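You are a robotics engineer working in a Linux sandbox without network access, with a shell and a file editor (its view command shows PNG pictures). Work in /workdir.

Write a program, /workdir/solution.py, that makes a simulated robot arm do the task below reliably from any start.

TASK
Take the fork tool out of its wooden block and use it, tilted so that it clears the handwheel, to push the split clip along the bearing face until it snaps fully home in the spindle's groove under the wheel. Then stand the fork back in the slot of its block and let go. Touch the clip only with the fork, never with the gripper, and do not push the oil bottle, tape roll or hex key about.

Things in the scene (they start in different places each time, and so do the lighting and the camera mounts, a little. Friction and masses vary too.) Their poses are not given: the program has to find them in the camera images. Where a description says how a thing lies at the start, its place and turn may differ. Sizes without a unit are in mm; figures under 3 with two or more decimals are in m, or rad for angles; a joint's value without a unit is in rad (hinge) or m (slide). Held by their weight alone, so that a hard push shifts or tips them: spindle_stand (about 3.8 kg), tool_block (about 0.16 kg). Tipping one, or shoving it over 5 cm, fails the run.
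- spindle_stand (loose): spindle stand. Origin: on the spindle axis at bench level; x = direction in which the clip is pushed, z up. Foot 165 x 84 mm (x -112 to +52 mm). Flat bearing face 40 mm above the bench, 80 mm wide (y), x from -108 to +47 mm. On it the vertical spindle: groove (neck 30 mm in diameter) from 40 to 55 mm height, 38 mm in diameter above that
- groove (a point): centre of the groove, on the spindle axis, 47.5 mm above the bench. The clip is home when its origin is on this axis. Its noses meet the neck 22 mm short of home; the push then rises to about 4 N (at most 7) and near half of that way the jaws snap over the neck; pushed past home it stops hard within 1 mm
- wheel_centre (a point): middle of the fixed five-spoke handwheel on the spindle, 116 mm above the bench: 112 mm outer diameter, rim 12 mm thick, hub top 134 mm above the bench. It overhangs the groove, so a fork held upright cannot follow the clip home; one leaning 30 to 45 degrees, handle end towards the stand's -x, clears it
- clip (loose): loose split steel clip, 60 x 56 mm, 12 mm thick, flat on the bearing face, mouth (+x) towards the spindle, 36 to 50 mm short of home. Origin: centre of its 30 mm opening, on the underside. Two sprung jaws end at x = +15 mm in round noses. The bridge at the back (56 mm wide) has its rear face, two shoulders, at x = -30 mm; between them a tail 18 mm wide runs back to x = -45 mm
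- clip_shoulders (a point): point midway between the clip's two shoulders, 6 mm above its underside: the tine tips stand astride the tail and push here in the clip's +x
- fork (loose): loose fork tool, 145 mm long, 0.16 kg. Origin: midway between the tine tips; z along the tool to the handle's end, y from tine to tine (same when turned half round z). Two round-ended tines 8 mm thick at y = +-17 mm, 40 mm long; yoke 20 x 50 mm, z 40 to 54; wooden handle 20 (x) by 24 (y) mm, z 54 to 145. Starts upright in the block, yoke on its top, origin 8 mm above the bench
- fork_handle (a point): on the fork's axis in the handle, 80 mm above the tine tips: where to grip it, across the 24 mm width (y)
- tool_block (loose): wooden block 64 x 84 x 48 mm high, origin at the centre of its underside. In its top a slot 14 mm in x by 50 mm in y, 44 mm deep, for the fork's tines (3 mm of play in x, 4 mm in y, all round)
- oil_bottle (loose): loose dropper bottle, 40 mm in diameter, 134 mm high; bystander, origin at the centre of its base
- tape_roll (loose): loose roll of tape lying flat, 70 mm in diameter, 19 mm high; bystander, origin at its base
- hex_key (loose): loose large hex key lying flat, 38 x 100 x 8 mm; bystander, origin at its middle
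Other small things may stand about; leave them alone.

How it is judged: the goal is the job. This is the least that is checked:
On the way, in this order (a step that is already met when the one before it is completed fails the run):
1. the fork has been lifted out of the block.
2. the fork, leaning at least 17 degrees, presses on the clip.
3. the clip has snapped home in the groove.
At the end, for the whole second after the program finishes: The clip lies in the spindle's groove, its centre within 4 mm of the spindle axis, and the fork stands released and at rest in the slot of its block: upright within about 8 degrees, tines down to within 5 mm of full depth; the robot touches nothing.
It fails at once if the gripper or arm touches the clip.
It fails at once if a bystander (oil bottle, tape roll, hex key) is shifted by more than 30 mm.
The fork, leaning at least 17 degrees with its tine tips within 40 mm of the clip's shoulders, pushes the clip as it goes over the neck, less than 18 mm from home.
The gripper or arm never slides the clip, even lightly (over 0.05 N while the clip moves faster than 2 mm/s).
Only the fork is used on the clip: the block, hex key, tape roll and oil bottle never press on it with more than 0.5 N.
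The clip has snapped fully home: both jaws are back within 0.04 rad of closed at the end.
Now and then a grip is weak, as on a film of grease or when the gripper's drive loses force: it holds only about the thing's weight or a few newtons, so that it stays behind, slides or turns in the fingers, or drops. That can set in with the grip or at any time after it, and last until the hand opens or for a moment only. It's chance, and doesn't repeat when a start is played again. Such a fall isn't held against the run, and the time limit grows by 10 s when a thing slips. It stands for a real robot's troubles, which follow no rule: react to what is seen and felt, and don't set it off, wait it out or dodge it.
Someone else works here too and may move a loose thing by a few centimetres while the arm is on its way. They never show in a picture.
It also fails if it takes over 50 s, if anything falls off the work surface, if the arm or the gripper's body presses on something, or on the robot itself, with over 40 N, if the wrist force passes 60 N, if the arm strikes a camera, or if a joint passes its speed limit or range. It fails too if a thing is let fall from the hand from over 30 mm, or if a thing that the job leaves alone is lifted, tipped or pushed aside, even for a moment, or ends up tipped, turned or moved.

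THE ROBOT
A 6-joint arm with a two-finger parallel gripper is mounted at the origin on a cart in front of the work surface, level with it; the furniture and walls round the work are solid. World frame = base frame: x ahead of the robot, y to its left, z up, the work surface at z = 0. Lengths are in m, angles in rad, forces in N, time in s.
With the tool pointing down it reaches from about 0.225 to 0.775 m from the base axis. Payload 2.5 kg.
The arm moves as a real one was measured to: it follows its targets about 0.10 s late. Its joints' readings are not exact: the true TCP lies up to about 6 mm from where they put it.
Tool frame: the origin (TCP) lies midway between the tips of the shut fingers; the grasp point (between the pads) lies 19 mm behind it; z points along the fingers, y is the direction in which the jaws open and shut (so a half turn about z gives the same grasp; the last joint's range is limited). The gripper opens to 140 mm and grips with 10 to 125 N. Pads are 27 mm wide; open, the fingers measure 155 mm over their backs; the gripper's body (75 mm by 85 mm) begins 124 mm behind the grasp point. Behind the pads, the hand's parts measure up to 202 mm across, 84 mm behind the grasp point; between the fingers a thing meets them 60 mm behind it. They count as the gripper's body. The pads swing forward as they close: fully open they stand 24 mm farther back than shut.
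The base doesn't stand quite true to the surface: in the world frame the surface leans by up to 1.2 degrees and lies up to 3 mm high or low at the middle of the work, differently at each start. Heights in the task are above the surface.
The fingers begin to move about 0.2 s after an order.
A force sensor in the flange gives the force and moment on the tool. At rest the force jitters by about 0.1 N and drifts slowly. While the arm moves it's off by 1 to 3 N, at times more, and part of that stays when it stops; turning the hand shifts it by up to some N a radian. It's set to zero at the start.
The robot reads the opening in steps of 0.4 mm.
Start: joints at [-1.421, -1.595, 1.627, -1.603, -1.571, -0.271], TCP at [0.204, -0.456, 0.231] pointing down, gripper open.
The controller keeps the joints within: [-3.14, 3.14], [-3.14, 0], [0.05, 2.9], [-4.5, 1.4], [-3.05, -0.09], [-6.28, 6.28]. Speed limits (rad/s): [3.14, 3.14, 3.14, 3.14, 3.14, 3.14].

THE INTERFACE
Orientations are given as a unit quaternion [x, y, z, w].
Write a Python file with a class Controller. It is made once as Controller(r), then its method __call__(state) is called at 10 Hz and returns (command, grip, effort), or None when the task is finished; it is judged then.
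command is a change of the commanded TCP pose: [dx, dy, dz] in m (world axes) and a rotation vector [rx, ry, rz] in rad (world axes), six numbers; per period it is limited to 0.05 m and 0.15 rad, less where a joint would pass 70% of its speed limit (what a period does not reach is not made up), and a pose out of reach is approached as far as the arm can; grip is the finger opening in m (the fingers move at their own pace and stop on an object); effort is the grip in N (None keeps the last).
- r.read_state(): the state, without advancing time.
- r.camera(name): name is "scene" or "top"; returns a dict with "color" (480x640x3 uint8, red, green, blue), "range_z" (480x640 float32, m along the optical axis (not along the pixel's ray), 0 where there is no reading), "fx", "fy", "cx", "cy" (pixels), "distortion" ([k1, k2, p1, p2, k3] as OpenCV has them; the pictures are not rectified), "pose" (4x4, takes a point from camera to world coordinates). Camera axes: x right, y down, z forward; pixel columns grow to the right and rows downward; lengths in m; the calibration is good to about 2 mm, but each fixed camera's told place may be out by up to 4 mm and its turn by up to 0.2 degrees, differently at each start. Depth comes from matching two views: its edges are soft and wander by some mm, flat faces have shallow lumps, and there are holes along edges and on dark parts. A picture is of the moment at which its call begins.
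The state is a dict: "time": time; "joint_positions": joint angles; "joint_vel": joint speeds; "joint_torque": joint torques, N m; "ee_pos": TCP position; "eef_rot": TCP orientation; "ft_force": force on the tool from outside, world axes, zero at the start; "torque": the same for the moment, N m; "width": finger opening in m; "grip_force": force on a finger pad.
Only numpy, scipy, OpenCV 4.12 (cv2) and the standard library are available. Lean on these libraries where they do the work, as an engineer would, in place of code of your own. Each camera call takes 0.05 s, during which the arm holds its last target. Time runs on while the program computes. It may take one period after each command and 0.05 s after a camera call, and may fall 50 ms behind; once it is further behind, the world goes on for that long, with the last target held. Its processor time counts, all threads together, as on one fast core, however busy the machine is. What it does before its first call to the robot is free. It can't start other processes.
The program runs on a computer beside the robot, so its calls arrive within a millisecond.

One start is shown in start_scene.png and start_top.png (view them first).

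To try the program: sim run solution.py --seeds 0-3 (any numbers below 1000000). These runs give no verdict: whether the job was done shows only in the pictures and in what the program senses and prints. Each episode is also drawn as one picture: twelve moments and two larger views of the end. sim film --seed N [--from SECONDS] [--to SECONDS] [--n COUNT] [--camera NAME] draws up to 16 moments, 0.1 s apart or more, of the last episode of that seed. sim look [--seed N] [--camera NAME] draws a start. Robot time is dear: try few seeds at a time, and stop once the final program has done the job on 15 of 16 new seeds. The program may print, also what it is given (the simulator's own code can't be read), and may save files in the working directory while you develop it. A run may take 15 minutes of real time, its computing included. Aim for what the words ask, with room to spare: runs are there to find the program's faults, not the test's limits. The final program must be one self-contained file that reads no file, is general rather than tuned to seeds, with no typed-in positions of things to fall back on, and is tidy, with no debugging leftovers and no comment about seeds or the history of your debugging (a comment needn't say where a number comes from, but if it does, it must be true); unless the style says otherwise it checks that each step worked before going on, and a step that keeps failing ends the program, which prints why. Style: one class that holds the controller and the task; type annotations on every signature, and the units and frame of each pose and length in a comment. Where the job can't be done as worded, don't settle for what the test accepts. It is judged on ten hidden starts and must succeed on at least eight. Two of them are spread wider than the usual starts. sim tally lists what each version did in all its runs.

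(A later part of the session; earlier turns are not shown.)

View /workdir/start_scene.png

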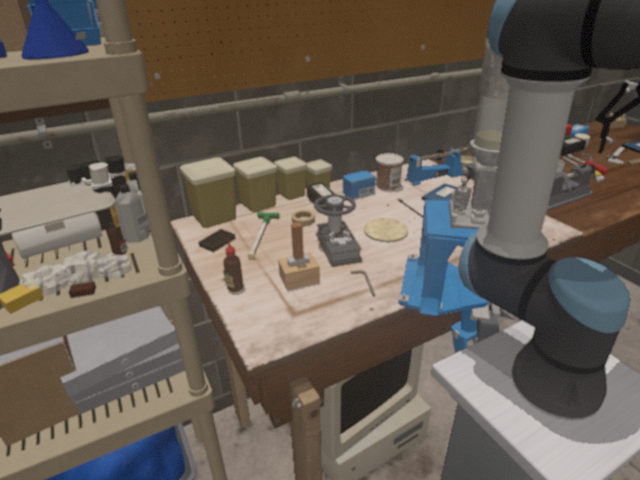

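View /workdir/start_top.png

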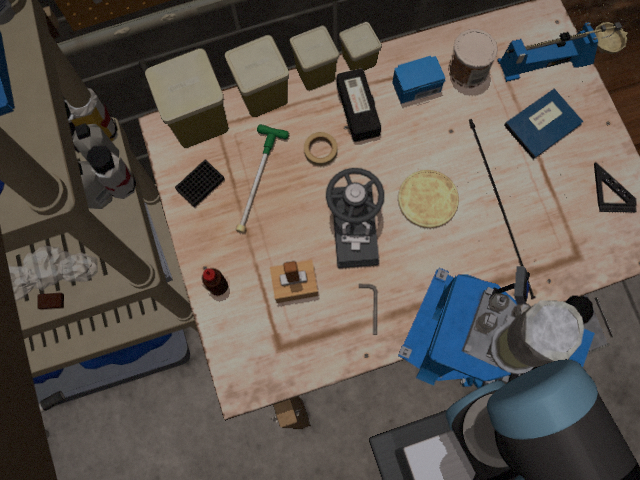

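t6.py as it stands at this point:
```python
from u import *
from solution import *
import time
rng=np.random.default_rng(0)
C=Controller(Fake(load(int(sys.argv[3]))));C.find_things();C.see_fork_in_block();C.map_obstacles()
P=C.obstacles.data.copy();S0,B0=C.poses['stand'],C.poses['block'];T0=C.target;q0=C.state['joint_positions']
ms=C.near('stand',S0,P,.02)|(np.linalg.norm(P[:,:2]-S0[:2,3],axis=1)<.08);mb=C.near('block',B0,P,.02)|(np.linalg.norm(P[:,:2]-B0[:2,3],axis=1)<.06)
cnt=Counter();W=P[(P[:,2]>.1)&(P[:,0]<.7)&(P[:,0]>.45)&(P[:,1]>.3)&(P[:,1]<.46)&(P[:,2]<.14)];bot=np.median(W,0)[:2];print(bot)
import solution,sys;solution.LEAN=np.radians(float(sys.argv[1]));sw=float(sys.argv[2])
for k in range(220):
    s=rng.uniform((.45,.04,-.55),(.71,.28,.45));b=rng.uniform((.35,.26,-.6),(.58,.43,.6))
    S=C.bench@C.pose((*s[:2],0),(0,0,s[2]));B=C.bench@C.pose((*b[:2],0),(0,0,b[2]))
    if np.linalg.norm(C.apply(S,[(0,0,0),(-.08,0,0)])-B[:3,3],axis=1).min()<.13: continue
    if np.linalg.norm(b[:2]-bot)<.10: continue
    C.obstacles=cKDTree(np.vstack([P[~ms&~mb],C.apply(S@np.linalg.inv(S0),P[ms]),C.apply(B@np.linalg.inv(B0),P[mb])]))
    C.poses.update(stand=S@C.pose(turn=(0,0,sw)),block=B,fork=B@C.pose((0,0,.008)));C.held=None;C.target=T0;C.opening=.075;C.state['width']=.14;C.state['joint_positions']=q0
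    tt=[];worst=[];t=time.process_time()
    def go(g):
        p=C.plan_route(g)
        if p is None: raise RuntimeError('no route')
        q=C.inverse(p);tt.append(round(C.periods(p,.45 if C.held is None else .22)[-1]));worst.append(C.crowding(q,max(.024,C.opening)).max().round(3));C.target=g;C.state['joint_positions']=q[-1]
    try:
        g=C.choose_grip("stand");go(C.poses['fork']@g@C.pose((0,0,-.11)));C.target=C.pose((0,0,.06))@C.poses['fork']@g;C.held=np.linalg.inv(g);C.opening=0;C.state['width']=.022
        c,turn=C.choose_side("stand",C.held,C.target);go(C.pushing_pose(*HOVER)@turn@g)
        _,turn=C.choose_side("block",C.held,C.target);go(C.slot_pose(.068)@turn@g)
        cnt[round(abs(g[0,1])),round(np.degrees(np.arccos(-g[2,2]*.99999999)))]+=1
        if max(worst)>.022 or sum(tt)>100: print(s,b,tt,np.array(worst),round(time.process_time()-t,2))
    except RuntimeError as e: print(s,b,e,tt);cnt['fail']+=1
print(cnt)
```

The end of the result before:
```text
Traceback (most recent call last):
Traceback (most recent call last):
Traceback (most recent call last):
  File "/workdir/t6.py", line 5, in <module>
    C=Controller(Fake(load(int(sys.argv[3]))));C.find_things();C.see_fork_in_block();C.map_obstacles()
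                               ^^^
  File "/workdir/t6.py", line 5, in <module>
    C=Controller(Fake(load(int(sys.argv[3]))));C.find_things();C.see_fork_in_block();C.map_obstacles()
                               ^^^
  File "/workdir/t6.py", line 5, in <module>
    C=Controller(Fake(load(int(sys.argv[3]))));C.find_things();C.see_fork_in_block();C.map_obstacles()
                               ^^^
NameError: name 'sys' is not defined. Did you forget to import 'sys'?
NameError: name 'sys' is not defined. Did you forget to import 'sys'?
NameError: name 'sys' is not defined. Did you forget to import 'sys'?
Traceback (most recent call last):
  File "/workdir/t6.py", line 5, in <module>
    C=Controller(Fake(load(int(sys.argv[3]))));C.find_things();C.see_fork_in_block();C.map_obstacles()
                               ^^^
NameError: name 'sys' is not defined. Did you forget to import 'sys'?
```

```bash
cd /workdir; export OMP_NUM_THREADS=1 OPENBLAS_NUM_THREADS=1; sed -i 's/^import time/import time,sys/; s/W=P\[(P/W=P[~mb\&~ms\&(P/' t6.py; for s in 5 6 8 3; do python3 t6.py 40 0 $s > o_$s.txt & done; wait; cat o_*.txt; rm o_*.txt
```

```text
[0.5556 0.4006]
[ 0.6156  0.1047 -0.509 ] [0.3538 0.3983 0.4953] [25, 12, 12] [0.041 0.    0.003] 0.14
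[0.6729 0.0481 0.1797] [0.3904 0.4067 0.0498] [26, 35, 35] [0.041 0.012 0.012] 0.24
[ 0.5279  0.1414 -0.5217] [0.3786 0.374  0.1766] [23, 9, 8] [0.041 0.    0.   ] 0.09
[0.5763 0.2535 0.384 ] [ 0.4323  0.3572 -0.2138] [26, 28, 22] [0.041 0.    0.001] 0.25
[ 0.6045  0.1211 -0.1584] [0.5548 0.2986 0.1478] [22, 9, 9] [0.041 0.002 0.001] 0.14
[0.4718 0.2398 0.2371] [ 0.4051  0.409  -0.5297] [26, 12, 12] [0.041 0.002 0.001] 0.15
[ 0.5374  0.0761 -0.0997] [ 0.5332  0.2992 -0.5376] no grip on the fork leaves the arm room []
[ 0.5552  0.0876 -0.4592] [0.4835 0.3108 0.2064] [23, 8, 8] [0.041 0.003 0.003] 0.12
[0.6967 0.1504 0.2077] [0.4644 0.35   0.3429] [25, 13, 12] [0.041 0.002 0.003] 0.21
[0.4605 0.2157 0.0644] [ 0.3565  0.3823 -0.5808] [23, 9, 9] [0.041 0.    0.001] 0.08
[0.6471 0.1631 0.3791] [ 0.3652  0.403  -0.52  ] [46, 40, 35] [0.041 0.018 0.018] 0.28
[0.5395 0.1433 0.4161] [ 0.4793  0.304  -0.31  ] no grip on the fork leaves the arm room []
[ 0.6809  0.0942 -0.4254] [0.4163 0.3596 0.0649] [25, 11, 11] [0.041 0.001 0.   ] 0.15
[ 0.6605  0.1745 -0.2616] [0.445  0.3991 0.1518] [24, 9, 9] [0.041 0.002 0.002] 0.12
[ 0.4526  0.1276 -0.4714] [0.5001 0.3066 0.2432] [22, 10, 10] [0.041 0.    0.   ] 0.1
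[0.6954 0.0704 0.3148] [ 0.3637  0.3247 -0.0843] [24, 34, 32] [0.041 0.    0.   ] 0.21
[0.5861 0.0613 0.4319] [0.4814 0.2611 0.3272] [23, 32, 34] [0.041 0.017 0.017] 0.22
[ 0.7043  0.1816 -0.2303] [ 0.3931  0.3743 -0.3659] [24, 11, 11] [0.042 0.002 0.   ] 0.13
[0.6002 0.1845 0.4124] [0.3666 0.345  0.2929] [25, 44, 44] [0.041 0.003 0.   ] 0.35
[ 0.4961  0.1331 -0.4871] [ 0.517   0.2749 -0.1259] [22, 9, 9] [0.041 0.011 0.011] 0.17
[0.6252 0.1163 0.1609] [0.4559 0.3463 0.3476] [25, 21, 18] [0.041 0.001 0.001] 0.25
[ 0.7084  0.2275 -0.0645] [ 0.4472  0.4092 -0.4958] [25, 12, 11] [0.041 0.    0.003] 0.19
[0.6342 0.2294 0.2492] [ 0.4241  0.3954 -0.3296] [25, 14, 13] [0.041 0.01  0.01 ] 0.19
[ 0.5442  0.1402 -0.0086] [ 0.3759  0.3292 -0.5996] [23, 10, 10] [0.041 0.003 0.003] 0.13
[0.6876 0.1543 0.3138] [0.5114 0.31   0.3212] [24, 15, 25] [0.041 0.002 0.003] 0.2
[ 0.5984  0.0625 -0.1586] [ 0.367   0.3409 -0.0858] [26, 13, 13] [0.041 0.    0.   ] 0.14
[0.6458 0.1454 0.0384] [ 0.3793  0.3834 -0.2639] [26, 14, 14] [0.041 0.002 0.002] 0.16
[ 0.6954  0.0878 -0.0378] [0.3555 0.2878 0.4601] [27, 12, 12] [0.041 0.    0.   ] 0.15
[0.6364 0.1951 0.0613] [0.367  0.3019 0.0893] [23, 9, 9] [0.041 0.003 0.002] 0.15
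[0.5525 0.2781 0.3737] [0.385  0.3603 0.2355] [24, 10, 10] [0.042 0.003 0.002] 0.19
[ 0.6637  0.1804 -0.0734] [ 0.4089  0.2724 -0.5785] [23, 9, 9] [0.042 0.    0.   ] 0.12
[0.6008 0.0859 0.4255] [ 0.3747  0.3369 -0.1264] [24, 46, 34] [0.041 0.021 0.021] 0.36
[ 0.5852  0.1424 -0.5094] [ 0.3946  0.4207 -0.4049] [24, 10, 11] [0.041 0.    0.   ] 0.07
[ 0.6445  0.0608 -0.1241] [0.4413 0.2944 0.5255] [24, 10, 10] [0.041 0.001 0.001] 0.13
[0.5874 0.0944 0.2275] [0.3891 0.3581 0.0431] [27, 26, 39] [0.041 0.003 0.002] 0.3
[0.6304 0.1805 0.1829] [ 0.4696  0.3387 -0.2559] [25, 20, 16] [0.041 0.013 0.012] 0.22
[0.5096 0.2069 0.1457] [0.395  0.4252 0.2054] [25, 13, 12] [0.041 0.001 0.002] 0.14
[0.635  0.2426 0.1278] [0.4348 0.3579 0.0761] [24, 9, 10] [0.041 0.    0.   ] 0.16
[ 0.5816  0.2357 -0.3329] [ 0.3673  0.3537 -0.3698] [22, 6, 6] [0.041 0.002 0.   ] 0.09
[ 0.5439  0.1785 -0.0222] [0.4317 0.3684 0.2109] [24, 9, 10] [0.041 0.    0.001] 0.16
[0.5952 0.133  0.0739] [ 0.4861  0.3179 -0.2362] no grip on the fork leaves the arm room []
[0.5919 0.187  0.0608] [0.4381 0.3562 0.5829] [24, 9, 9] [0.041 0.001 0.002] 0.15
[0.607  0.1636 0.2827] [0.5    0.3023 0.5211] [24, 31, 26] [0.042 0.001 0.003] 0.29
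[ 0.4896  0.0878 -0.1177] [0.4678 0.2931 0.3359] [24, 11, 11] [0.041 0.001 0.002] 0.15
[0.5297 0.0955 0.1008] [ 0.4109  0.4066 -0.2752] [27, 26, 19] [0.042 0.001 0.003] 0.27
[ 0.4817  0.0583 -0.0158] [ 0.3881  0.3972 -0.5729] [44, 17, 18] [0.041 0.017 0.017] 0.16
[0.6463 0.1564 0.1587] [ 0.423   0.4113 -0.2812] [26, 19, 21] [0.041 0.001 0.002] 0.23
[0.4809 0.1425 0.0736] [ 0.4368  0.3804 -0.3229] [25, 13, 13] [0.041 0.001 0.002] 0.13
[0.645  0.0793 0.1393] [0.4318 0.4156 0.3018] [28, 21, 26] [0.041 0.    0.002] 0.27
[ 0.6714  0.2534 -0.4745] [ 0.3522  0.3098 -0.1191] [22, 9, 9] [0.041 0.001 0.   ] 0.08
[0.7023 0.0571 0.2313] [ 0.4593  0.2821 -0.1607] [23, 31, 34] [0.041 0.    0.   ] 0.19
[ 0.549   0.0985 -0.2556] [ 0.4466  0.4236 -0.0494] [27, 14, 14] [0.041 0.002 0.001] 0.14
[ 0.697   0.0473 -0.4839] [ 0.3564  0.3732 -0.3357] [24, 16, 16] [0.041 0.003 0.003] 0.15
[ 0.5999  0.2309 -0.2182] [ 0.4065  0.3833 -0.0289] [24, 7, 7] [0.041 0.    0.   ] 0.09
[0.6465 0.1445 0.4328] [ 0.4486  0.4023 -0.5826] no grip on the fork leaves the arm room []
[ 0.6367  0.1356 -0.051 ] [ 0.3957  0.418  -0.3604] [27, 15, 15] [0.041 0.003 0.002] 0.16
[ 0.6722  0.0719 -0.0332] [ 0.4409  0.3943 -0.042 ] [26, 18, 17] [0.041 0.006 0.006] 0.19
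[0.64   0.1759 0.4282] [ 0.4465  0.4279 -0.1015] [27, 37, 33] [0.043 0.012 0.012] 0.25
[0.4589 0.2769 0.2674] [ 0.3785  0.4042 -0.2902] [24, 9, 9] [0.041 0.003 0.003] 0.07
[ 0.6514  0.0872 -0.2543] [0.487  0.3205 0.2835] [24, 9, 9] [0.042 0.    0.   ] 0.14
[0.604  0.0897 0.0601] [ 0.3532  0.279  -0.4066] [24, 14, 19] [0.041 0.002 0.002] 0.21
[0.542  0.0429 0.3799] [ 0.4051  0.306  -0.1492] no grip on the fork leaves the arm room []
[ 0.6946  0.1244 -0.1189] [ 0.4187  0.426  -0.1622] [27, 16, 16] [0.041 0.002 0.   ] 0.17
[ 0.6473  0.0581 -0.1705] [0.4252 0.357  0.1837] [26, 13, 14] [0.041 0.    0.   ] 0.16
[0.4972 0.1527 0.4422] [ 0.3536  0.3231 -0.1988] [25, 31, 37] [0.041 0.002 0.002] 0.37
[0.6864 0.1368 0.2703] [ 0.5559  0.2985 -0.5609] no grip on the fork leaves the arm room []
[0.6495 0.1184 0.3066] [ 0.35    0.3675 -0.2388] [26, 39, 38] [0.041 0.025 0.025] 0.26
[ 0.6668  0.2234 -0.3069] [ 0.3556  0.3719 -0.1065] [23, 9, 10] [0.041 0.001 0.   ] 0.06
[ 0.6825  0.2464 -0.0162] [0.4368 0.3812 0.2512] [25, 8, 8] [0.041 0.    0.   ] 0.12
[0.6274 0.2422 0.0273] [0.4687 0.3479 0.4668] [23, 7, 7] [0.041 0.002 0.001] 0.13
[ 0.5454  0.2421 -0.0451] [ 0.3696  0.3363 -0.2506] [23, 29, 29] [0.042 0.002 0.001] 0.18
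[0.6947 0.1721 0.3716] [0.4274 0.3899 0.3165] [27, 45, 53] [0.041 0.    0.   ] 0.3
[ 0.5933  0.0817 -0.1638] [0.4169 0.4244 0.1735] [27, 16, 15] [0.041 0.    0.002] 0.14
[ 0.6863  0.1111 -0.1211] [ 0.4805  0.3203 -0.0522] [25, 10, 10] [0.041 0.001 0.001] 0.14
[ 0.6058  0.0468 -0.2102] [0.3501 0.342  0.1296] [25, 13, 13] [0.041 0.001 0.   ] 0.14
[ 0.5221  0.2095 -0.0045] [ 0.4512  0.3716 -0.5839] [24, 18, 26] [0.041 0.003 0.002] 0.29
[0.4707 0.0654 0.3054] [0.4321 0.3566 0.0042] no grip on the fork leaves the arm room []
[0.6129 0.0585 0.2198] [ 0.3784  0.3758 -0.1174] no grip on the fork leaves the arm room []
[ 0.578   0.2012 -0.179 ] [0.3606 0.4239 0.0272] [24, 10, 10] [0.041 0.003 0.   ] 0.1
[0.643  0.1675 0.2697] [0.4799 0.2809 0.1703] [23, 13, 40] [0.041 0.003 0.   ] 0.22
[0.5949 0.2252 0.1619] [0.4287 0.3714 0.5223] [24, 9, 10] [0.041 0.002 0.001] 0.12
[ 0.5256  0.2296 -0.2752] [0.367  0.3762 0.3591] [23, 8, 8] [0.041 0.    0.002] 0.08
[0.6169 0.1228 0.0098] [0.3549 0.3557 0.4282] [24, 13, 13] [0.042 0.003 0.002] 0.13
[ 0.4629  0.1039 -0.4838] [ 0.3596  0.354  -0.3794] [23, 9, 9] [0.041 0.    0.   ] 0.07
[ 0.4693  0.26   -0.4013] [0.3718 0.425  0.2004] [25, 8, 8] [0.041 0.    0.   ] 0.09
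[ 0.6782  0.161  -0.1709] [0.409  0.3122 0.073 ] [23, 9, 9] [0.041 0.    0.001] 0.12
[ 0.6568  0.1459 -0.5092] [ 0.3933  0.2754 -0.2   ] [21, 8, 9] [0.041 0.    0.   ] 0.09
[0.6279 0.1818 0.1121] [ 0.4546  0.2787 -0.2445] [22, 10, 12] [0.041 0.009 0.009] 0.16
[0.6753 0.1646 0.1936] [0.4117 0.2966 0.418 ] [23, 13, 11] [0.041 0.002 0.003] 0.17
[ 0.6583  0.0985 -0.4887] [ 0.4884  0.2849 -0.5366] [24, 12, 11] [0.041 0.014 0.014] 0.15
[0.6659 0.1353 0.3155] [ 0.5211  0.2942 -0.4982] no grip on the fork leaves the arm room []
[0.6857 0.0432 0.0537] [0.3724 0.4083 0.5523] [27, 28, 23] [0.042 0.009 0.009] 0.21
[0.5922 0.1288 0.0559] [0.3538 0.288  0.0478] [24, 11, 12] [0.041 0.003 0.001] 0.18
[0.5199 0.1286 0.2972] [ 0.3504  0.4113 -0.1983] [28, 43, 41] [0.041 0.    0.002] 0.31
[0.6626 0.0991 0.3099] [ 0.3908  0.3416 -0.4425] [25, 33, 32] [0.041 0.007 0.007] 0.19
[0.53   0.1298 0.1453] [0.4229 0.35   0.1816] [24, 19, 16] [0.041 0.003 0.002] 0.21
[ 0.6543  0.1104 -0.4937] [0.4045 0.3528 0.4532] [24, 10, 10] [0.041 0.    0.   ] 0.13
[ 0.6994  0.0792 -0.4616] [ 0.4202  0.3693 -0.2765] [25, 13, 13] [0.041 0.    0.001] 0.15
[ 0.575   0.0872 -0.28  ] [ 0.3598  0.3589 -0.0909] [25, 11, 11] [0.041 0.    0.   ] 0.16
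[ 0.6212  0.1676 -0.1332] [0.431  0.2669 0.5796] [22, 8, 8] [0.042 0.    0.   ] 0.15
[ 0.4696  0.0461 -0.3347] [ 0.3813  0.3951 -0.418 ] [25, 14, 14] [0.041 0.002 0.002] 0.16
[0.5384 0.0432 0.3816] [0.4238 0.4033 0.5543] no grip on the fork leaves the arm room []
[ 0.5916  0.1978 -0.1868] [ 0.394   0.3785 -0.5965] [24, 8, 8] [0.041 0.002 0.   ] 0.13
[0.6538 0.0417 0.0668] [0.4868 0.2779 0.1106] [24, 36, 32] [0.041 0.007 0.007] 0.36
[0.647  0.1686 0.1228] [0.513  0.295  0.5119] [23, 9, 11] [0.041 0.002 0.001] 0.16
[ 0.5972  0.0465 -0.3099] [ 0.5742  0.2738 -0.43  ] no grip on the fork leaves the arm room []
[ 0.6012  0.2351 -0.4112] [ 0.3687  0.338  -0.2276] [23, 7, 7] [0.042 0.    0.   ] 0.09
[ 0.5977  0.1119 -0.0824] [ 0.4346  0.3004 -0.4943] [23, 10, 9] [0.041 0.009 0.009] 0.15
Counter({(1, 20): 30, (1, 35): 29, (0, 0): 15, (1, 50): 14, 'fail': 11, (1, 65): 5, (0, 20): 3, (0, 35): 1})
[0.5669 0.3433]
[ 0.6156  0.1047 -0.509 ] [0.3538 0.3983 0.4953] [25, 12, 12] [0.039 0.001 0.   ] 0.21
[0.6729 0.0481 0.1797] [0.3904 0.4067 0.0498] [26, 38, 33] [0.038 0.008 0.008] 0.34
[ 0.5279  0.1414 -0.5217] [0.3786 0.374  0.1766] [23, 8, 8] [0.038 0.    0.   ] 0.15
[0.5763 0.2535 0.384 ] [ 0.4323  0.3572 -0.2138] [25, 16, 14] [0.038 0.002 0.003] 0.31
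[0.4718 0.2398 0.2371] [ 0.4051  0.409  -0.5297] [24, 34, 27] [0.039 0.001 0.   ] 0.52
[0.6967 0.1504 0.2077] [0.4644 0.35   0.3429] [26, 13, 14] [0.039 0.002 0.001] 0.31
[0.4605 0.2157 0.0644] [ 0.3565  0.3823 -0.5808] [23, 9, 8] [0.038 0.001 0.001] 0.11
[0.6471 0.1631 0.3791] [ 0.3652  0.403  -0.52  ] [26, 30, 61] [0.039 0.028 0.028] 1.36
[ 0.6809  0.0942 -0.4254] [0.4163 0.3596 0.0649] [23, 11, 11] [0.038 0.    0.003] 0.21
[ 0.6605  0.1745 -0.2616] [0.445  0.3991 0.1518] [25, 9, 9] [0.038 0.    0.002] 0.2
[0.6994 0.1287 0.0026] [ 0.4866  0.4042 -0.4254] no grip on the fork leaves the arm room []
[0.6954 0.0704 0.3148] [ 0.3637  0.3247 -0.0843] [26, 47, 52] [0.038 0.025 0.025] 0.76
[0.5861 0.0613 0.4319] [0.4814 0.2611 0.3272] [22, 43, 33] [0.038 0.008 0.01 ] 0.35
[ 0.7043  0.1816 -0.2303] [ 0.3931  0.3743 -0.3659] [24, 11, 11] [0.038 0.002 0.   ] 0.2
[0.6002 0.1845 0.4124] [0.3666 0.345  0.2929] [26, 29, 44] [0.038 0.003 0.   ] 0.5
[0.6252 0.1163 0.1609] [0.4559 0.3463 0.3476] [25, 16, 14] [0.038 0.003 0.002] 0.28
[0.4976 0.2711 0.2509] [0.4607 0.3983 0.1234] [24, 10, 10] [0.038 0.001 0.002] 0.22
[ 0.7084  0.2275 -0.0645] [ 0.4472  0.4092 -0.4958] [24, 23, 22] [0.038 0.    0.   ] 0.26
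[0.6342 0.2294 0.2492] [ 0.4241  0.3954 -0.3296] [25, 12, 11] [0.038 0.005 0.005] 0.25
[ 0.5442  0.1402 -0.0086] [ 0.3759  0.3292 -0.5996] [23, 10, 10] [0.038 0.001 0.002] 0.21
[ 0.5984  0.0625 -0.1586] [ 0.367   0.3409 -0.0858] [24, 13, 13] [0.039 0.003 0.003] 0.2
[0.6458 0.1454 0.0384] [ 0.3793  0.3834 -0.2639] [26, 14, 14] [0.039 0.003 0.003] 0.27
[0.4996 0.2471 0.0144] [ 0.4614  0.4128 -0.4968] [25, 10, 10] [0.04  0.002 0.001] 0.12
[ 0.6954  0.0878 -0.0378] [0.3555 0.2878 0.4601] [25, 12, 12] [0.038 0.    0.001] 0.23
[0.6364 0.1951 0.0613] [0.367  0.3019 0.0893] [22, 10, 9] [0.038 0.    0.   ] 0.21
[0.5525 0.2781 0.3737] [0.385  0.3603 0.2355] [23, 9, 9] [0.039 0.001 0.   ] 0.25
[ 0.6637  0.1804 -0.0734] [ 0.4089  0.2724 -0.5785] [21, 9, 9] [0.038 0.    0.002] 0.22
[0.6008 0.0859 0.4255] [ 0.3747  0.3369 -0.1264] [24, 42, 40] [0.039 0.018 0.018] 0.51
[ 0.5852  0.1424 -0.5094] [ 0.3946  0.4207 -0.4049] [25, 10, 10] [0.039 0.    0.   ] 0.13
[ 0.6715  0.2373 -0.1587] [0.4574 0.4001 0.2168] [24, 12, 9] [0.038 0.001 0.001] 0.26
[ 0.6445  0.0608 -0.1241] [0.4413 0.2944 0.5255] [24, 10, 10] [0.038 0.001 0.001] 0.19
[0.5874 0.0944 0.2275] [0.3891 0.3581 0.0431] [27, 30, 31] [0.039 0.002 0.002] 0.52
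[0.5096 0.2069 0.1457] [0.395  0.4252 0.2054] [25, 12, 12] [0.039 0.002 0.003] 0.21
[0.635  0.2426 0.1278] [0.4348 0.3579 0.0761] [24, 9, 8] [0.039 0.    0.   ] 0.23
[ 0.5816  0.2357 -0.3329] [ 0.3673  0.3537 -0.3698] [22, 6, 6] [0.04 0.   0.  ] 0.14
[ 0.5439  0.1785 -0.0222] [0.4317 0.3684 0.2109] [24, 9, 9] [0.038 0.002 0.003] 0.2
[0.5919 0.187  0.0608] [0.4381 0.3562 0.5829] [23, 9, 9] [0.038 0.002 0.003] 0.23
[ 0.4896  0.0878 -0.1177] [0.4678 0.2931 0.3359] [23, 11, 11] [0.04  0.001 0.002] 0.19
[0.5297 0.0955 0.1008] [ 0.4109  0.4066 -0.2752] [26, 17, 17] [0.038 0.003 0.002] 0.26
[ 0.4817  0.0583 -0.0158] [ 0.3881  0.3972 -0.5729] [43, 17, 17] [0.038 0.018 0.018] 0.2
[0.4718 0.1175 0.3776] [ 0.4587  0.4122 -0.0484] no grip on the fork leaves the arm room []
[0.6463 0.1564 0.1587] [ 0.423   0.4113 -0.2812] [26, 17, 18] [0.039 0.002 0.003] 0.28
[0.4809 0.1425 0.0736] [ 0.4368  0.3804 -0.3229] [24, 13, 13] [0.038 0.002 0.002] 0.17
[0.645  0.0793 0.1393] [0.4318 0.4156 0.3018] [28, 19, 21] [0.039 0.002 0.003] 0.29
[ 0.5322  0.1304 -0.0558] [ 0.4587  0.3998 -0.3922] [25, 13, 13] [0.039 0.001 0.001] 0.18
[ 0.6714  0.2534 -0.4745] [ 0.3522  0.3098 -0.1191] [21, 27, 27] [0.038 0.016 0.016] 0.8
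[0.7023 0.0571 0.2313] [ 0.4593  0.2821 -0.1607] [23, 32, 32] [0.039 0.    0.   ] 0.27
[ 0.549   0.0985 -0.2556] [ 0.4466  0.4236 -0.0494] [25, 14, 14] [0.038 0.003 0.003] 0.15
[ 0.697   0.0473 -0.4839] [ 0.3564  0.3732 -0.3357] [23, 16, 16] [0.038 0.001 0.   ] 0.18
[ 0.5999  0.2309 -0.2182] [ 0.4065  0.3833 -0.0289] [24, 7, 7] [0.038 0.003 0.   ] 0.13
[0.6465 0.1445 0.4328] [ 0.4486  0.4023 -0.5826] no grip on the fork leaves the arm room []
[ 0.6367  0.1356 -0.051 ] [ 0.3957  0.418  -0.3604] [27, 15, 15] [0.039 0.001 0.003] 0.25
[0.596  0.1834 0.3084] [0.4573 0.4011 0.0287] [26, 22, 15] [0.039 0.002 0.002] 0.35
[ 0.6722  0.0719 -0.0332] [ 0.4409  0.3943 -0.042 ] [26, 17, 17] [0.038 0.002 0.003] 0.25
[0.64   0.1759 0.4282] [ 0.4465  0.4279 -0.1015] [27, 49, 33] [0.039 0.032 0.032] 1.56
[0.4589 0.2769 0.2674] [ 0.3785  0.4042 -0.2902] [24, 9, 9] [0.038 0.001 0.001] 0.11
[0.604  0.0897 0.0601] [ 0.3532  0.279  -0.4066] [25, 12, 13] [0.038 0.002 0.003] 0.33
[0.542  0.0429 0.3799] [ 0.4051  0.306  -0.1492] no grip on the fork leaves the arm room []
[ 0.6946  0.1244 -0.1189] [ 0.4187  0.426  -0.1622] [27, 17, 17] [0.039 0.    0.   ] 0.3
[ 0.6473  0.0581 -0.1705] [0.4252 0.357  0.1837] [27, 13, 13] [0.039 0.001 0.   ] 0.23
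[0.4972 0.1527 0.4422] [ 0.3536  0.3231 -0.1988] [24, 44, 49] [0.038 0.    0.   ] 0.62
[0.6495 0.1184 0.3066] [ 0.35    0.3675 -0.2388] [25, 37, 32] [0.038 0.021 0.021] 0.4
[ 0.6668  0.2234 -0.3069] [ 0.3556  0.3719 -0.1065] [23, 9, 9] [0.038 0.    0.   ] 0.16
< truncated lines 175-206 >
...14, 14] [0.038 0.001 0.001] 0.21
[0.5384 0.0432 0.3816] [0.4238 0.4033 0.5543] no grip on the fork leaves the arm room []
[ 0.5916  0.1978 -0.1868] [ 0.394   0.3785 -0.5965] [23, 8, 8] [0.039 0.002 0.002] 0.16
[0.6538 0.0417 0.0668] [0.4868 0.2779 0.1106] [24, 24, 14] [0.039 0.005 0.005] 0.36
[ 0.6012  0.2351 -0.4112] [ 0.3687  0.338  -0.2276] [22, 6, 6] [0.039 0.    0.001] 0.14
[ 0.5977  0.1119 -0.0824] [ 0.4346  0.3004 -0.4943] [22, 9, 9] [0.038 0.004 0.004] 0.23
Counter({(1, 20): 28, (1, 35): 27, (0, 0): 20, (1, 50): 10, 'fail': 8, (1, 65): 6, (0, 20): 1})
[0.5859 0.3537]
[0.6729 0.0481 0.1797] [0.3904 0.4067 0.0498] [27, 40, 35] [0.015 0.012 0.012] 0.26
[0.6471 0.1631 0.3791] [ 0.3652  0.403  -0.52  ] [27, 45, 46] [0.015 0.018 0.018] 0.31
[0.5395 0.1433 0.4161] [ 0.4793  0.304  -0.31  ] no grip on the fork leaves the arm room []
[0.6994 0.1287 0.0026] [ 0.4866  0.4042 -0.4254] no grip on the fork leaves the arm room []
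[0.5861 0.0613 0.4319] [0.4814 0.2611 0.3272] no grip on the fork leaves the arm room []
[0.6008 0.0859 0.4255] [ 0.3747  0.3369 -0.1264] [25, 35, 30] [0.015 0.028 0.028] 0.24
[0.6304 0.1805 0.1829] [ 0.4696  0.3387 -0.2559] [25, 12, 12] [0.027 0.009 0.01 ] 0.18
[0.5952 0.133  0.0739] [ 0.4861  0.3179 -0.2362] [23, 20, 24] [0.015 0.024 0.021] 0.47
[ 0.6758  0.1158 -0.0419] [ 0.4867  0.3828 -0.423 ] no grip on the fork leaves the arm room []
[ 0.4817  0.0583 -0.0158] [ 0.3881  0.3972 -0.5729] [44, 22, 25] [0.02  0.037 0.037] 0.24
[0.4718 0.1175 0.3776] [ 0.4587  0.4122 -0.0484] no grip on the fork leaves the arm room []
[0.6597 0.1483 0.3268] [ 0.4884  0.3942 -0.3751] no grip on the fork leaves the arm room []
[0.6465 0.1445 0.4328] [ 0.4486  0.4023 -0.5826] no grip on the fork leaves the arm room []
[0.64   0.1759 0.4282] [ 0.4465  0.4279 -0.1015] no grip on the fork leaves the arm room []
[0.542  0.0429 0.3799] [ 0.4051  0.306  -0.1492] no grip on the fork leaves the arm room []
[0.6495 0.1184 0.3066] [ 0.35    0.3675 -0.2388] [25, 36, 36] [0.015 0.025 0.025] 0.22
[0.4707 0.0654 0.3054] [0.4321 0.3566 0.0042] no grip on the fork leaves the arm room []
[0.6129 0.0585 0.2198] [ 0.3784  0.3758 -0.1174] [27, 40, 35] [0.015 0.036 0.036] 0.25
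[0.4589 0.072  0.2828] [0.508  0.4269 0.3078] no grip on the fork leaves the arm room []
[0.5384 0.0432 0.3816] [0.4238 0.4033 0.5543] no grip on the fork leaves the arm room []
Counter({(1, 35): 32, (1, 20): 29, (0, 0): 22, (1, 50): 12, 'fail': 12, (1, 65): 5, (0, 20): 3})
[0.6042 0.425 ]
[ 0.6156  0.1047 -0.509 ] [0.3538 0.3983 0.4953] [26, 12, 12] [0.03 0.   0.  ] 0.21
[0.6729 0.0481 0.1797] [0.3904 0.4067 0.0498] [27, 33, 36] [0.03  0.009 0.009] 0.33
[ 0.5279  0.1414 -0.5217] [0.3786 0.374  0.1766] [24, 8, 8] [0.03  0.001 0.   ] 0.13
[ 0.629   0.1333 -0.4149] [ 0.5159  0.3493 -0.2277] [25, 11, 12] [0.03  0.012 0.012] 0.23
[0.5763 0.2535 0.384 ] [ 0.4323  0.3572 -0.2138] [25, 12, 13] [0.03 0.   0.  ] 0.27
[ 0.6045  0.1211 -0.1584] [0.5548 0.2986 0.1478] [23, 9, 9] [0.03 0.   0.  ] 0.21
[0.4718 0.2398 0.2371] [ 0.4051  0.409  -0.5297] [25, 33, 30] [0.03 0.   0.  ] 0.59
[ 0.5374  0.0761 -0.0997] [ 0.5332  0.2992 -0.5376] no grip on the fork leaves the arm room []
[ 0.5552  0.0876 -0.4592] [0.4835 0.3108 0.2064] [23, 8, 8] [0.03  0.001 0.001] 0.16
[0.6967 0.1504 0.2077] [0.4644 0.35   0.3429] [26, 12, 12] [0.03  0.    0.003] 0.23
[0.4605 0.2157 0.0644] [ 0.3565  0.3823 -0.5808] [24, 8, 8] [0.032 0.    0.   ] 0.12
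[0.6471 0.1631 0.3791] [ 0.3652  0.403  -0.52  ] no grip on the fork leaves the arm room []
[0.5395 0.1433 0.4161] [ 0.4793  0.304  -0.31  ] no grip on the fork leaves the arm room []
[ 0.6809  0.0942 -0.4254] [0.4163 0.3596 0.0649] [26, 11, 11] [0.03 0.   0.  ] 0.21
[ 0.6605  0.1745 -0.2616] [0.445  0.3991 0.1518] [25, 9, 9] [0.03 0.   0.  ] 0.2
[0.6994 0.1287 0.0026] [ 0.4866  0.4042 -0.4254] no grip on the fork leaves the arm room []
[ 0.4526  0.1276 -0.4714] [0.5001 0.3066 0.2432] [24, 10, 10] [0.03 0.   0.  ] 0.2
[0.6954 0.0704 0.3148] [ 0.3637  0.3247 -0.0843] [24, 37, 34] [0.03 0.   0.  ] 0.37
[ 0.6791  0.1626 -0.2057] [ 0.5788  0.3137 -0.3807] [27, 8, 8] [0.03  0.012 0.012] 0.27
[ 0.6738  0.0993 -0.4088] [ 0.5041  0.3815 -0.3995] [25, 14, 14] [0.03  0.007 0.007] 0.21
[0.5861 0.0613 0.4319] [0.4814 0.2611 0.3272] [22, 39, 40] [0.03  0.013 0.013] 0.31
[ 0.7043  0.1816 -0.2303] [ 0.3931  0.3743 -0.3659] [26, 11, 11] [0.031 0.001 0.001] 0.18
[0.6002 0.1845 0.4124] [0.3666 0.345  0.2929] [25, 16, 39] [0.03  0.002 0.   ] 0.44
[ 0.4961  0.1331 -0.4871] [ 0.517   0.2749 -0.1259] [22, 10, 9] [0.03  0.01  0.011] 0.24
[0.4691 0.0569 0.3189] [ 0.4958  0.3444 -0.4037] no grip on the fork leaves the arm room []
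[0.6252 0.1163 0.1609] [0.4559 0.3463 0.3476] [25, 13, 14] [0.03  0.001 0.001] 0.25
[ 0.4741  0.1789 -0.3528] [0.5359 0.3431 0.5864] [40, 11, 11] [0.03  0.008 0.008] 0.15
[0.4976 0.2711 0.2509] [0.4607 0.3983 0.1234] [25, 10, 10] [0.03  0.    0.002] 0.23
[ 0.7084  0.2275 -0.0645] [ 0.4472  0.4092 -0.4958] [26, 11, 11] [0.03  0.    0.001] 0.21
[0.6342 0.2294 0.2492] [ 0.4241  0.3954 -0.3296] [25, 12, 12] [0.03  0.009 0.009] 0.24
[ 0.5442  0.1402 -0.0086] [ 0.3759  0.3292 -0.5996] [22, 10, 10] [0.03  0.003 0.   ] 0.21
[0.6876 0.1543 0.3138] [0.5114 0.31   0.3212] [25, 14, 12] [0.03  0.001 0.002] 0.35
[ 0.5984  0.0625 -0.1586] [ 0.367   0.3409 -0.0858] [25, 13, 13] [0.03 0.   0.  ] 0.21
[ 0.6832  0.18   -0.5098] [0.5136 0.3567 0.3911] [24, 9, 9] [0.031 0.    0.   ] 0.18
[0.6458 0.1454 0.0384] [ 0.3793  0.3834 -0.2639] [25, 14, 14] [0.03  0.001 0.002] 0.27
[0.4996 0.2471 0.0144] [ 0.4614  0.4128 -0.4968] [24, 9, 9] [0.03  0.002 0.002] 0.1
[ 0.631   0.1187 -0.3746] [ 0.5052  0.3217 -0.2041] [24, 8, 8] [0.031 0.    0.   ] 0.23
[ 0.6954  0.0878 -0.0378] [0.3555 0.2878 0.4601] [25, 12, 12] [0.03 0.   0.  ] 0.2
[0.6364 0.1951 0.0613] [0.367  0.3019 0.0893] [23, 9, 9] [0.03  0.001 0.   ] 0.2
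[0.5525 0.2781 0.3737] [0.385  0.3603 0.2355] [24, 9, 9] [0.03  0.001 0.002] 0.22
[0.4855 0.115  0.1659] [ 0.5573  0.3181 -0.3133] no grip on the fork leaves the arm room []
[ 0.6637  0.1804 -0.0734] [ 0.4089  0.2724 -0.5785] [22, 8, 8] [0.03  0.002 0.   ] 0.2
[0.6008 0.0859 0.4255] [ 0.3747  0.3369 -0.1264] [24, 32, 36] [0.03 0.02 0.02] 0.36
[ 0.5852  0.1424 -0.5094] [ 0.3946  0.4207 -0.4049] [24, 10, 10] [0.03  0.002 0.   ] 0.12
[ 0.6715  0.2373 -0.1587] [0.4574 0.4001 0.2168] [25, 11, 11] [0.03  0.002 0.003] 0.24
[ 0.6445  0.0608 -0.1241] [0.4413 0.2944 0.5255] [25, 10, 10] [0.03 0.   0.  ] 0.2
[ 0.4746  0.0412 -0.2271] [0.5779 0.305  0.3968] [24, 16, 16] [0.03  0.005 0.005] 0.19
[0.5874 0.0944 0.2275] [0.3891 0.3581 0.0431] [27, 24, 16] [0.031 0.    0.001] 0.4
[0.6304 0.1805 0.1829] [ 0.4696  0.3387 -0.2559] [26, 11, 12] [0.03 0.01 0.01] 0.31
[0.5096 0.2069 0.1457] [0.395  0.4252 0.2054] [25, 11, 11] [0.03  0.002 0.002] 0.16
[0.635  0.2426 0.1278] [0.4348 0.3579 0.0761] [25, 8, 8] [0.03  0.002 0.   ] 0.23
[ 0.5816  0.2357 -0.3329] [ 0.3673  0.3537 -0.3698] [24, 6, 6] [0.03  0.002 0.001] 0.13
[ 0.5439  0.1785 -0.0222] [0.4317 0.3684 0.2109] [24, 9, 9] [0.03  0.002 0.002] 0.17
[0.5952 0.133  0.0739] [ 0.4861  0.3179 -0.2362] [23, 43, 29] [0.03  0.021 0.022] 1.04
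[0.5919 0.187  0.0608] [0.4381 0.3562 0.5829] [24, 9, 9] [0.03  0.    0.001] 0.19
[0.607  0.1636 0.2827] [0.5    0.3023 0.5211] [24, 10, 10] [0.03  0.002 0.002] 0.24
[ 0.4896  0.0878 -0.1177] [0.4678 0.2931 0.3359] [24, 11, 11] [0.03 0.   0.  ] 0.16
[ 0.6758  0.1158 -0.0419] [ 0.4867  0.3828 -0.423 ] no grip on the fork leaves the arm room []
[0.5297 0.0955 0.1008] [ 0.4109  0.4066 -0.2752] [27, 17, 17] [0.03  0.002 0.001] 0.2
[ 0.4817  0.0583 -0.0158] [ 0.3881  0.3972 -0.5729] [43, 16, 16] [0.03  0.022 0.022] 0.16
[ 0.691   0.1401 -0.1641] [0.4906 0.3729 0.1923] [26, 10, 10] [0.03 0.   0.  ] 0.2
[0.4718 0.1175 0.3776] [ 0.4587  0.4122 -0.0484] no grip on the fork leaves the arm room []
[0.6463 0.1564 0.1587] [ 0.423   0.4113 -0.2812] [27, 16, 15] [0.03  0.    0.002] 0.24
[0.4516 0.2131 0.1266] [0.5011 0.3769 0.1035] [24, 27, 27] [0.03  0.002 0.002] 0.37
[0.4809 0.1425 0.0736] [ 0.4368  0.3804 -0.3229] [24, 13, 13] [0.03 0.   0.  ] 0.17
[0.645  0.0793 0.1393] [0.4318 0.4156 0.3018] [28, 18, 18] [0.03  0.    0.001] 0.24
[0.6597 0.1483 0.3268] [ 0.4884  0.3942 -0.3751] no grip on the fork leaves the arm room []
[ 0.5322  0.1304 -0.0558] [ 0.4587  0.3998 -0.3922] [25, 13, 13] [0.03  0.002 0.002] 0.19
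[ 0.6714  0.2534 -0.4745] [ 0.3522  0.3098 -0.1191] [22, 9, 9] [0.031 0.    0.   ] 0.11
[0.7023 0.0571 0.2313] [ 0.4593  0.2821 -0.1607] [23, 34, 32] [0.03 0.   0.  ] 0.31
[ 0.549   0.0985 -0.2556] [ 0.4466  0.4236 -0.0494] [26, 14, 14] [0.03 0.   0.  ] 0.18
[ 0.697   0.0473 -0.4839] [ 0.3564  0.3732 -0.3357] [24, 16, 16] [0.03  0.002 0.002] 0.2
[ 0.5999  0.2309 -0.2182] [ 0.4065  0.3833 -0.0289] [23, 7, 7] [0.03 0.   0.  ] 0.15
[0.6465 0.1445 0.4328] [ 0.4486  0.4023 -0.5826] no grip on the fork leaves the arm room []
[ 0.6367  0.1356 -0.051 ] [ 0.3957  0.418  -0.3604] [27, 15, 15] [0.032 0.    0.002] 0.28
[0.596  0.1834 0.3084] [0.4573 0.4011 0.0287] [26, 14, 15] [0.03  0.003 0.002] 0.28
[ 0.6722  0.0719 -0.0332] [ 0.4409  0.3943 -0.042 ] [26, 17, 17] [0.03  0.006 0.006] 0.24
[0.64   0.1759 0.4282] [ 0.4465  0.4279 -0.1015] no grip on the fork leaves the arm room []
[ 0.4975  0.2277 -0.2783] [ 0.4801  0.3698 -0.3604] [24, 8, 8] [0.03  0.002 0.   ] 0.13
[0.4589 0.2769 0.2674] [ 0.3785  0.4042 -0.2902] [24, 40, 27] [0.03  0.003 0.001] 0.58
[0.5722 0.1182 0.1843] [ 0.5444  0.3148 -0.4142] no grip on the fork leaves the arm room []
[ 0.6514  0.0872 -0.2543] [0.487  0.3205 0.2835] [24, 9, 9] [0.03  0.002 0.003] 0.17
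[0.604  0.0897 0.0601] [ 0.3532  0.279  -0.4066] [24, 13, 12] [0.03 0.   0.  ] 0.31
[0.542  0.0429 0.3799] [ 0.4051  0.306  -0.1492] no grip on the fork leaves the arm room []
[ 0.6946  0.1244 -0.1189] [ 0.4187  0.426  -0.1622] [28, 15, 15] [0.03  0.001 0.   ] 0.27
[ 0.6473  0.0581 -0.1705] [0.4252 0.357  0.1837] [26, 13, 13] [0.031 0.    0.   ] 0.23
[0.4972 0.1527 0.4422] [ 0.3536  0.3231 -0.1988] [25, 39, 49] [0.03  0.001 0.001] 0.61
[0.6864 0.1368 0.2703] [ 0.5559  0.2985 -0.5609] no grip on the fork leaves the arm room []
[0.6495 0.1184 0.3066] [ 0.35    0.3675 -0.2388] [26, 35, 37] [0.03  0.019 0.019] 0.42
[ 0.6134  0.1003 -0.3402] [ 0.494   0.3445 -0.3753] no grip on the fork leaves the arm room []
[ 0.6668  0.2234 -0.3069] [ 0.3556  0.3719 -0.1065] [23, 9, 9] [0.03  0.001 0.001] 0.11
[ 0.6825  0.2464 -0.0162] [0.4368 0.3812 0.2512] [24, 8, 8] [0.03  0.002 0.   ] 0.2
[0.6274 0.2422 0.0273] [0.4687 0.3479 0.4668] [23, 7, 7] [0.03 0.   0.  ] 0.2
[ 0.5454  0.2421 -0.0451] [ 0.3696  0.3363 -0.2506] [23, 14, 11] [0.03  0.003 0.003] 0.23
[0.6947 0.1721 0.3716] [0.4274 0.3899 0.3165] [27, 18, 26] [0.03  0.    0.001] 0.32
[ 0.5933  0.0817 -0.1638] [0.4169 0.4244 0.1735] [27, 15, 15] [0.03  0.001 0.001] 0.16
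[ 0.6863  0.1111 -0.1211] [ 0.4805  0.3203 -0.0522] [25, 10, 10] [0.03  0.003 0.002] 0.18
[ 0.6058  0.0468 -0.2102] [0.3501 0.342  0.1296] [26, 13, 13] [0.03  0.001 0.   ] 0.2
[0.4742 0.0981 0.254 ] [0.5433 0.3259 0.3771] [25, 17, 17] [0.03  0.027 0.027] 0.26
[ 0.5221  0.2095 -0.0045] [ 0.4512  0.3716 -0.5839] [23, 15, 22] [0.03  0.    0.002] 0.85
[0.4922 0.1105 0.1306] [0.5124 0.3757 0.3211] [26, 16, 16] [0.03  0.001 0.001] 0.17
[0.4707 0.0654 0.3054] [0.4321 0.3566 0.0042] no grip on the fork leaves the arm room []
[0.6129 0.0585 0.2198] [ 0.3784  0.3758 -0.1174] [27, 35, 36] [0.03  0.011 0.011] 0.39
[ 0.578   0.2012 -0.179 ] [0.3606 0.4239 0.0272] [25, 10, 10] [0.03  0.    0.002] 0.14
[0.643  0.1675 0.2697] [0.4799 0.2809 0.1703] [24, 11, 11] [0.03  0.    0.003] 0.31
[0.5949 0.2252 0.1619] [0.4287 0.3714 0.5223] [24, 8, 8] [0.03  0.002 0.003] 0.2
[ 0.5256  0.2296 -0.2752] [0.367  0.3762 0.3591] [23, 8, 8] [0.03  0.002 0.   ] 0.17
[0.6169 0.1228 0.0098] [0.3549 0.3557 0.4282] [25, 13, 13] [0.031 0.    0.002] 0.17
[0.579  0.1446 0.0518] [ 0.5455  0.3095 -0.279 ] [23, 11, 11] [0.03  0.009 0.009] 0.22
[ 0.4629  0.1039 -0.4838] [ 0.3596  0.354  -0.3794] [23, 9, 8] [0.03  0.    0.003] 0.13
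[ 0.4693  0.26   -0.4013] [0.3718 0.425  0.2004] [25, 8, 8] [0.03 0.   0.  ] 0.17
[ 0.4852  0.0672 -0.0278] [0.4808 0.3482 0.1357] [25, 15, 15] [0.03  0.003 0.003] 0.2
[ 0.6782  0.161  -0.1709] [0.409  0.3122 0.073 ] [23, 8, 8] [0.03  0.    0.001] 0.2
[ 0.6568  0.1459 -0.5092] [ 0.3933  0.2754 -0.2   ] [22, 8, 8] [0.03 0.   0.  ] 0.13
[0.6279 0.1818 0.1121] [ 0.4546  0.2787 -0.2445] [22, 9, 9] [0.03  0.007 0.007] 0.25
[ 0.5828  0.1593 -0.3063] [0.5398 0.3337 0.4145] [24, 8, 8] [0.03  0.    0.001] 0.19
[0.6753 0.1646 0.1936] [0.4117 0.2966 0.418 ] [23, 10, 11] [0.03  0.002 0.   ] 0.2
[ 0.6061  0.0754 -0.1841] [ 0.5476  0.3396 -0.1958] no grip on the fork leaves the arm room []
[ 0.6583  0.0985 -0.4887] [ 0.4884  0.2849 -0.5366] [24, 10, 10] [0.03  0.009 0.009] 0.18
[0.6659 0.1353 0.3155] [ 0.5211  0.2942 -0.4982] no grip on the fork leaves the arm room []
[ 0.4946  0.1587 -0.1923] [0.5414 0.3398 0.0657] [24, 13, 13] [0.032 0.001 0.   ] 0.21
[0.5507 0.2212 0.1389] [ 0.5077  0.3912 -0.1217] [26, 11, 11] [0.03  0.012 0.012] 0.22
[0.6857 0.0432 0.0537] [0.3724 0.4083 0.5523] [28, 20, 20] [0.03  0.008 0.008] 0.22
[0.5922 0.1288 0.0559] [0.3538 0.288  0.0478] [24, 10, 10] [0.03  0.001 0.001] 0.23
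[0.6086 0.0597 0.0864] [0.5435 0.3088 0.0256] no grip on the fork leaves the arm room []
[ 0.6873  0.0768 -0.2898] [ 0.4987  0.3872 -0.5396] no grip on the fork leaves the arm room []
[0.5199 0.1286 0.2972] [ 0.3504  0.4113 -0.1983] [27, 18, 18] [0.033 0.015 0.015] 0.25
[0.6626 0.0991 0.3099] [ 0.3908  0.3416 -0.4425] [24, 32, 32] [0.03  0.001 0.001] 0.32
[0.53   0.1298 0.1453] [0.4229 0.35   0.1816] [24, 12, 12] [0.03  0.003 0.002] 0.2
[ 0.6543  0.1104 -0.4937] [0.4045 0.3528 0.4532] [24, 9, 9] [0.03 0.   0.  ] 0.17
[ 0.6994  0.0792 -0.4616] [ 0.4202  0.3693 -0.2765] [24, 13, 13] [0.03  0.002 0.002] 0.15
[ 0.5904  0.0572 -0.2028] [0.4795 0.4259 0.3404] [26, 16, 16] [0.03 0.   0.  ] 0.15
[ 0.575   0.0872 -0.28  ] [ 0.3598  0.3589 -0.0909] [24, 11, 12] [0.03 0.   0.  ] 0.17
[ 0.6212  0.1676 -0.1332] [0.431  0.2669 0.5796] [23, 8, 8] [0.03  0.    0.002] 0.19
[ 0.4696  0.0461 -0.3347] [ 0.3813  0.3951 -0.418 ] [26, 14, 14] [0.03 0.   0.  ] 0.18
[0.5384 0.0432 0.3816] [0.4238 0.4033 0.5543] no grip on the fork leaves the arm room []
[ 0.5916  0.1978 -0.1868] [ 0.394   0.3785 -0.5965] [24, 8, 8] [0.03  0.002 0.002] 0.13
[0.6538 0.0417 0.0668] [0.4868 0.2779 0.1106] [25, 12, 12] [0.03 0.   0.  ] 0.25
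[0.647  0.1686 0.1228] [0.513  0.295  0.5119] [23, 8, 7] [0.03  0.002 0.003] 0.21
[ 0.5972  0.0465 -0.3099] [ 0.5742  0.2738 -0.43  ] no grip on the fork leaves the arm room []
[ 0.6012  0.2351 -0.4112] [ 0.3687  0.338  -0.2276] [22, 6, 6] [0.03 0.   0.  ] 0.12
[ 0.451  0.164 -0.177] [0.5531 0.3168 0.1952] [23, 13, 13] [0.03 0.   0.  ] 0.15
[ 0.5977  0.1119 -0.0824] [ 0.4346  0.3004 -0.4943] [22, 9, 9] [0.03  0.008 0.008] 0.21
Counter({(1, 20): 38, (1, 35): 34, 'fail': 22, (0, 0): 21, (1, 50): 12, (1, 65): 8, (0, 35): 4, (0, 20): 4})
```

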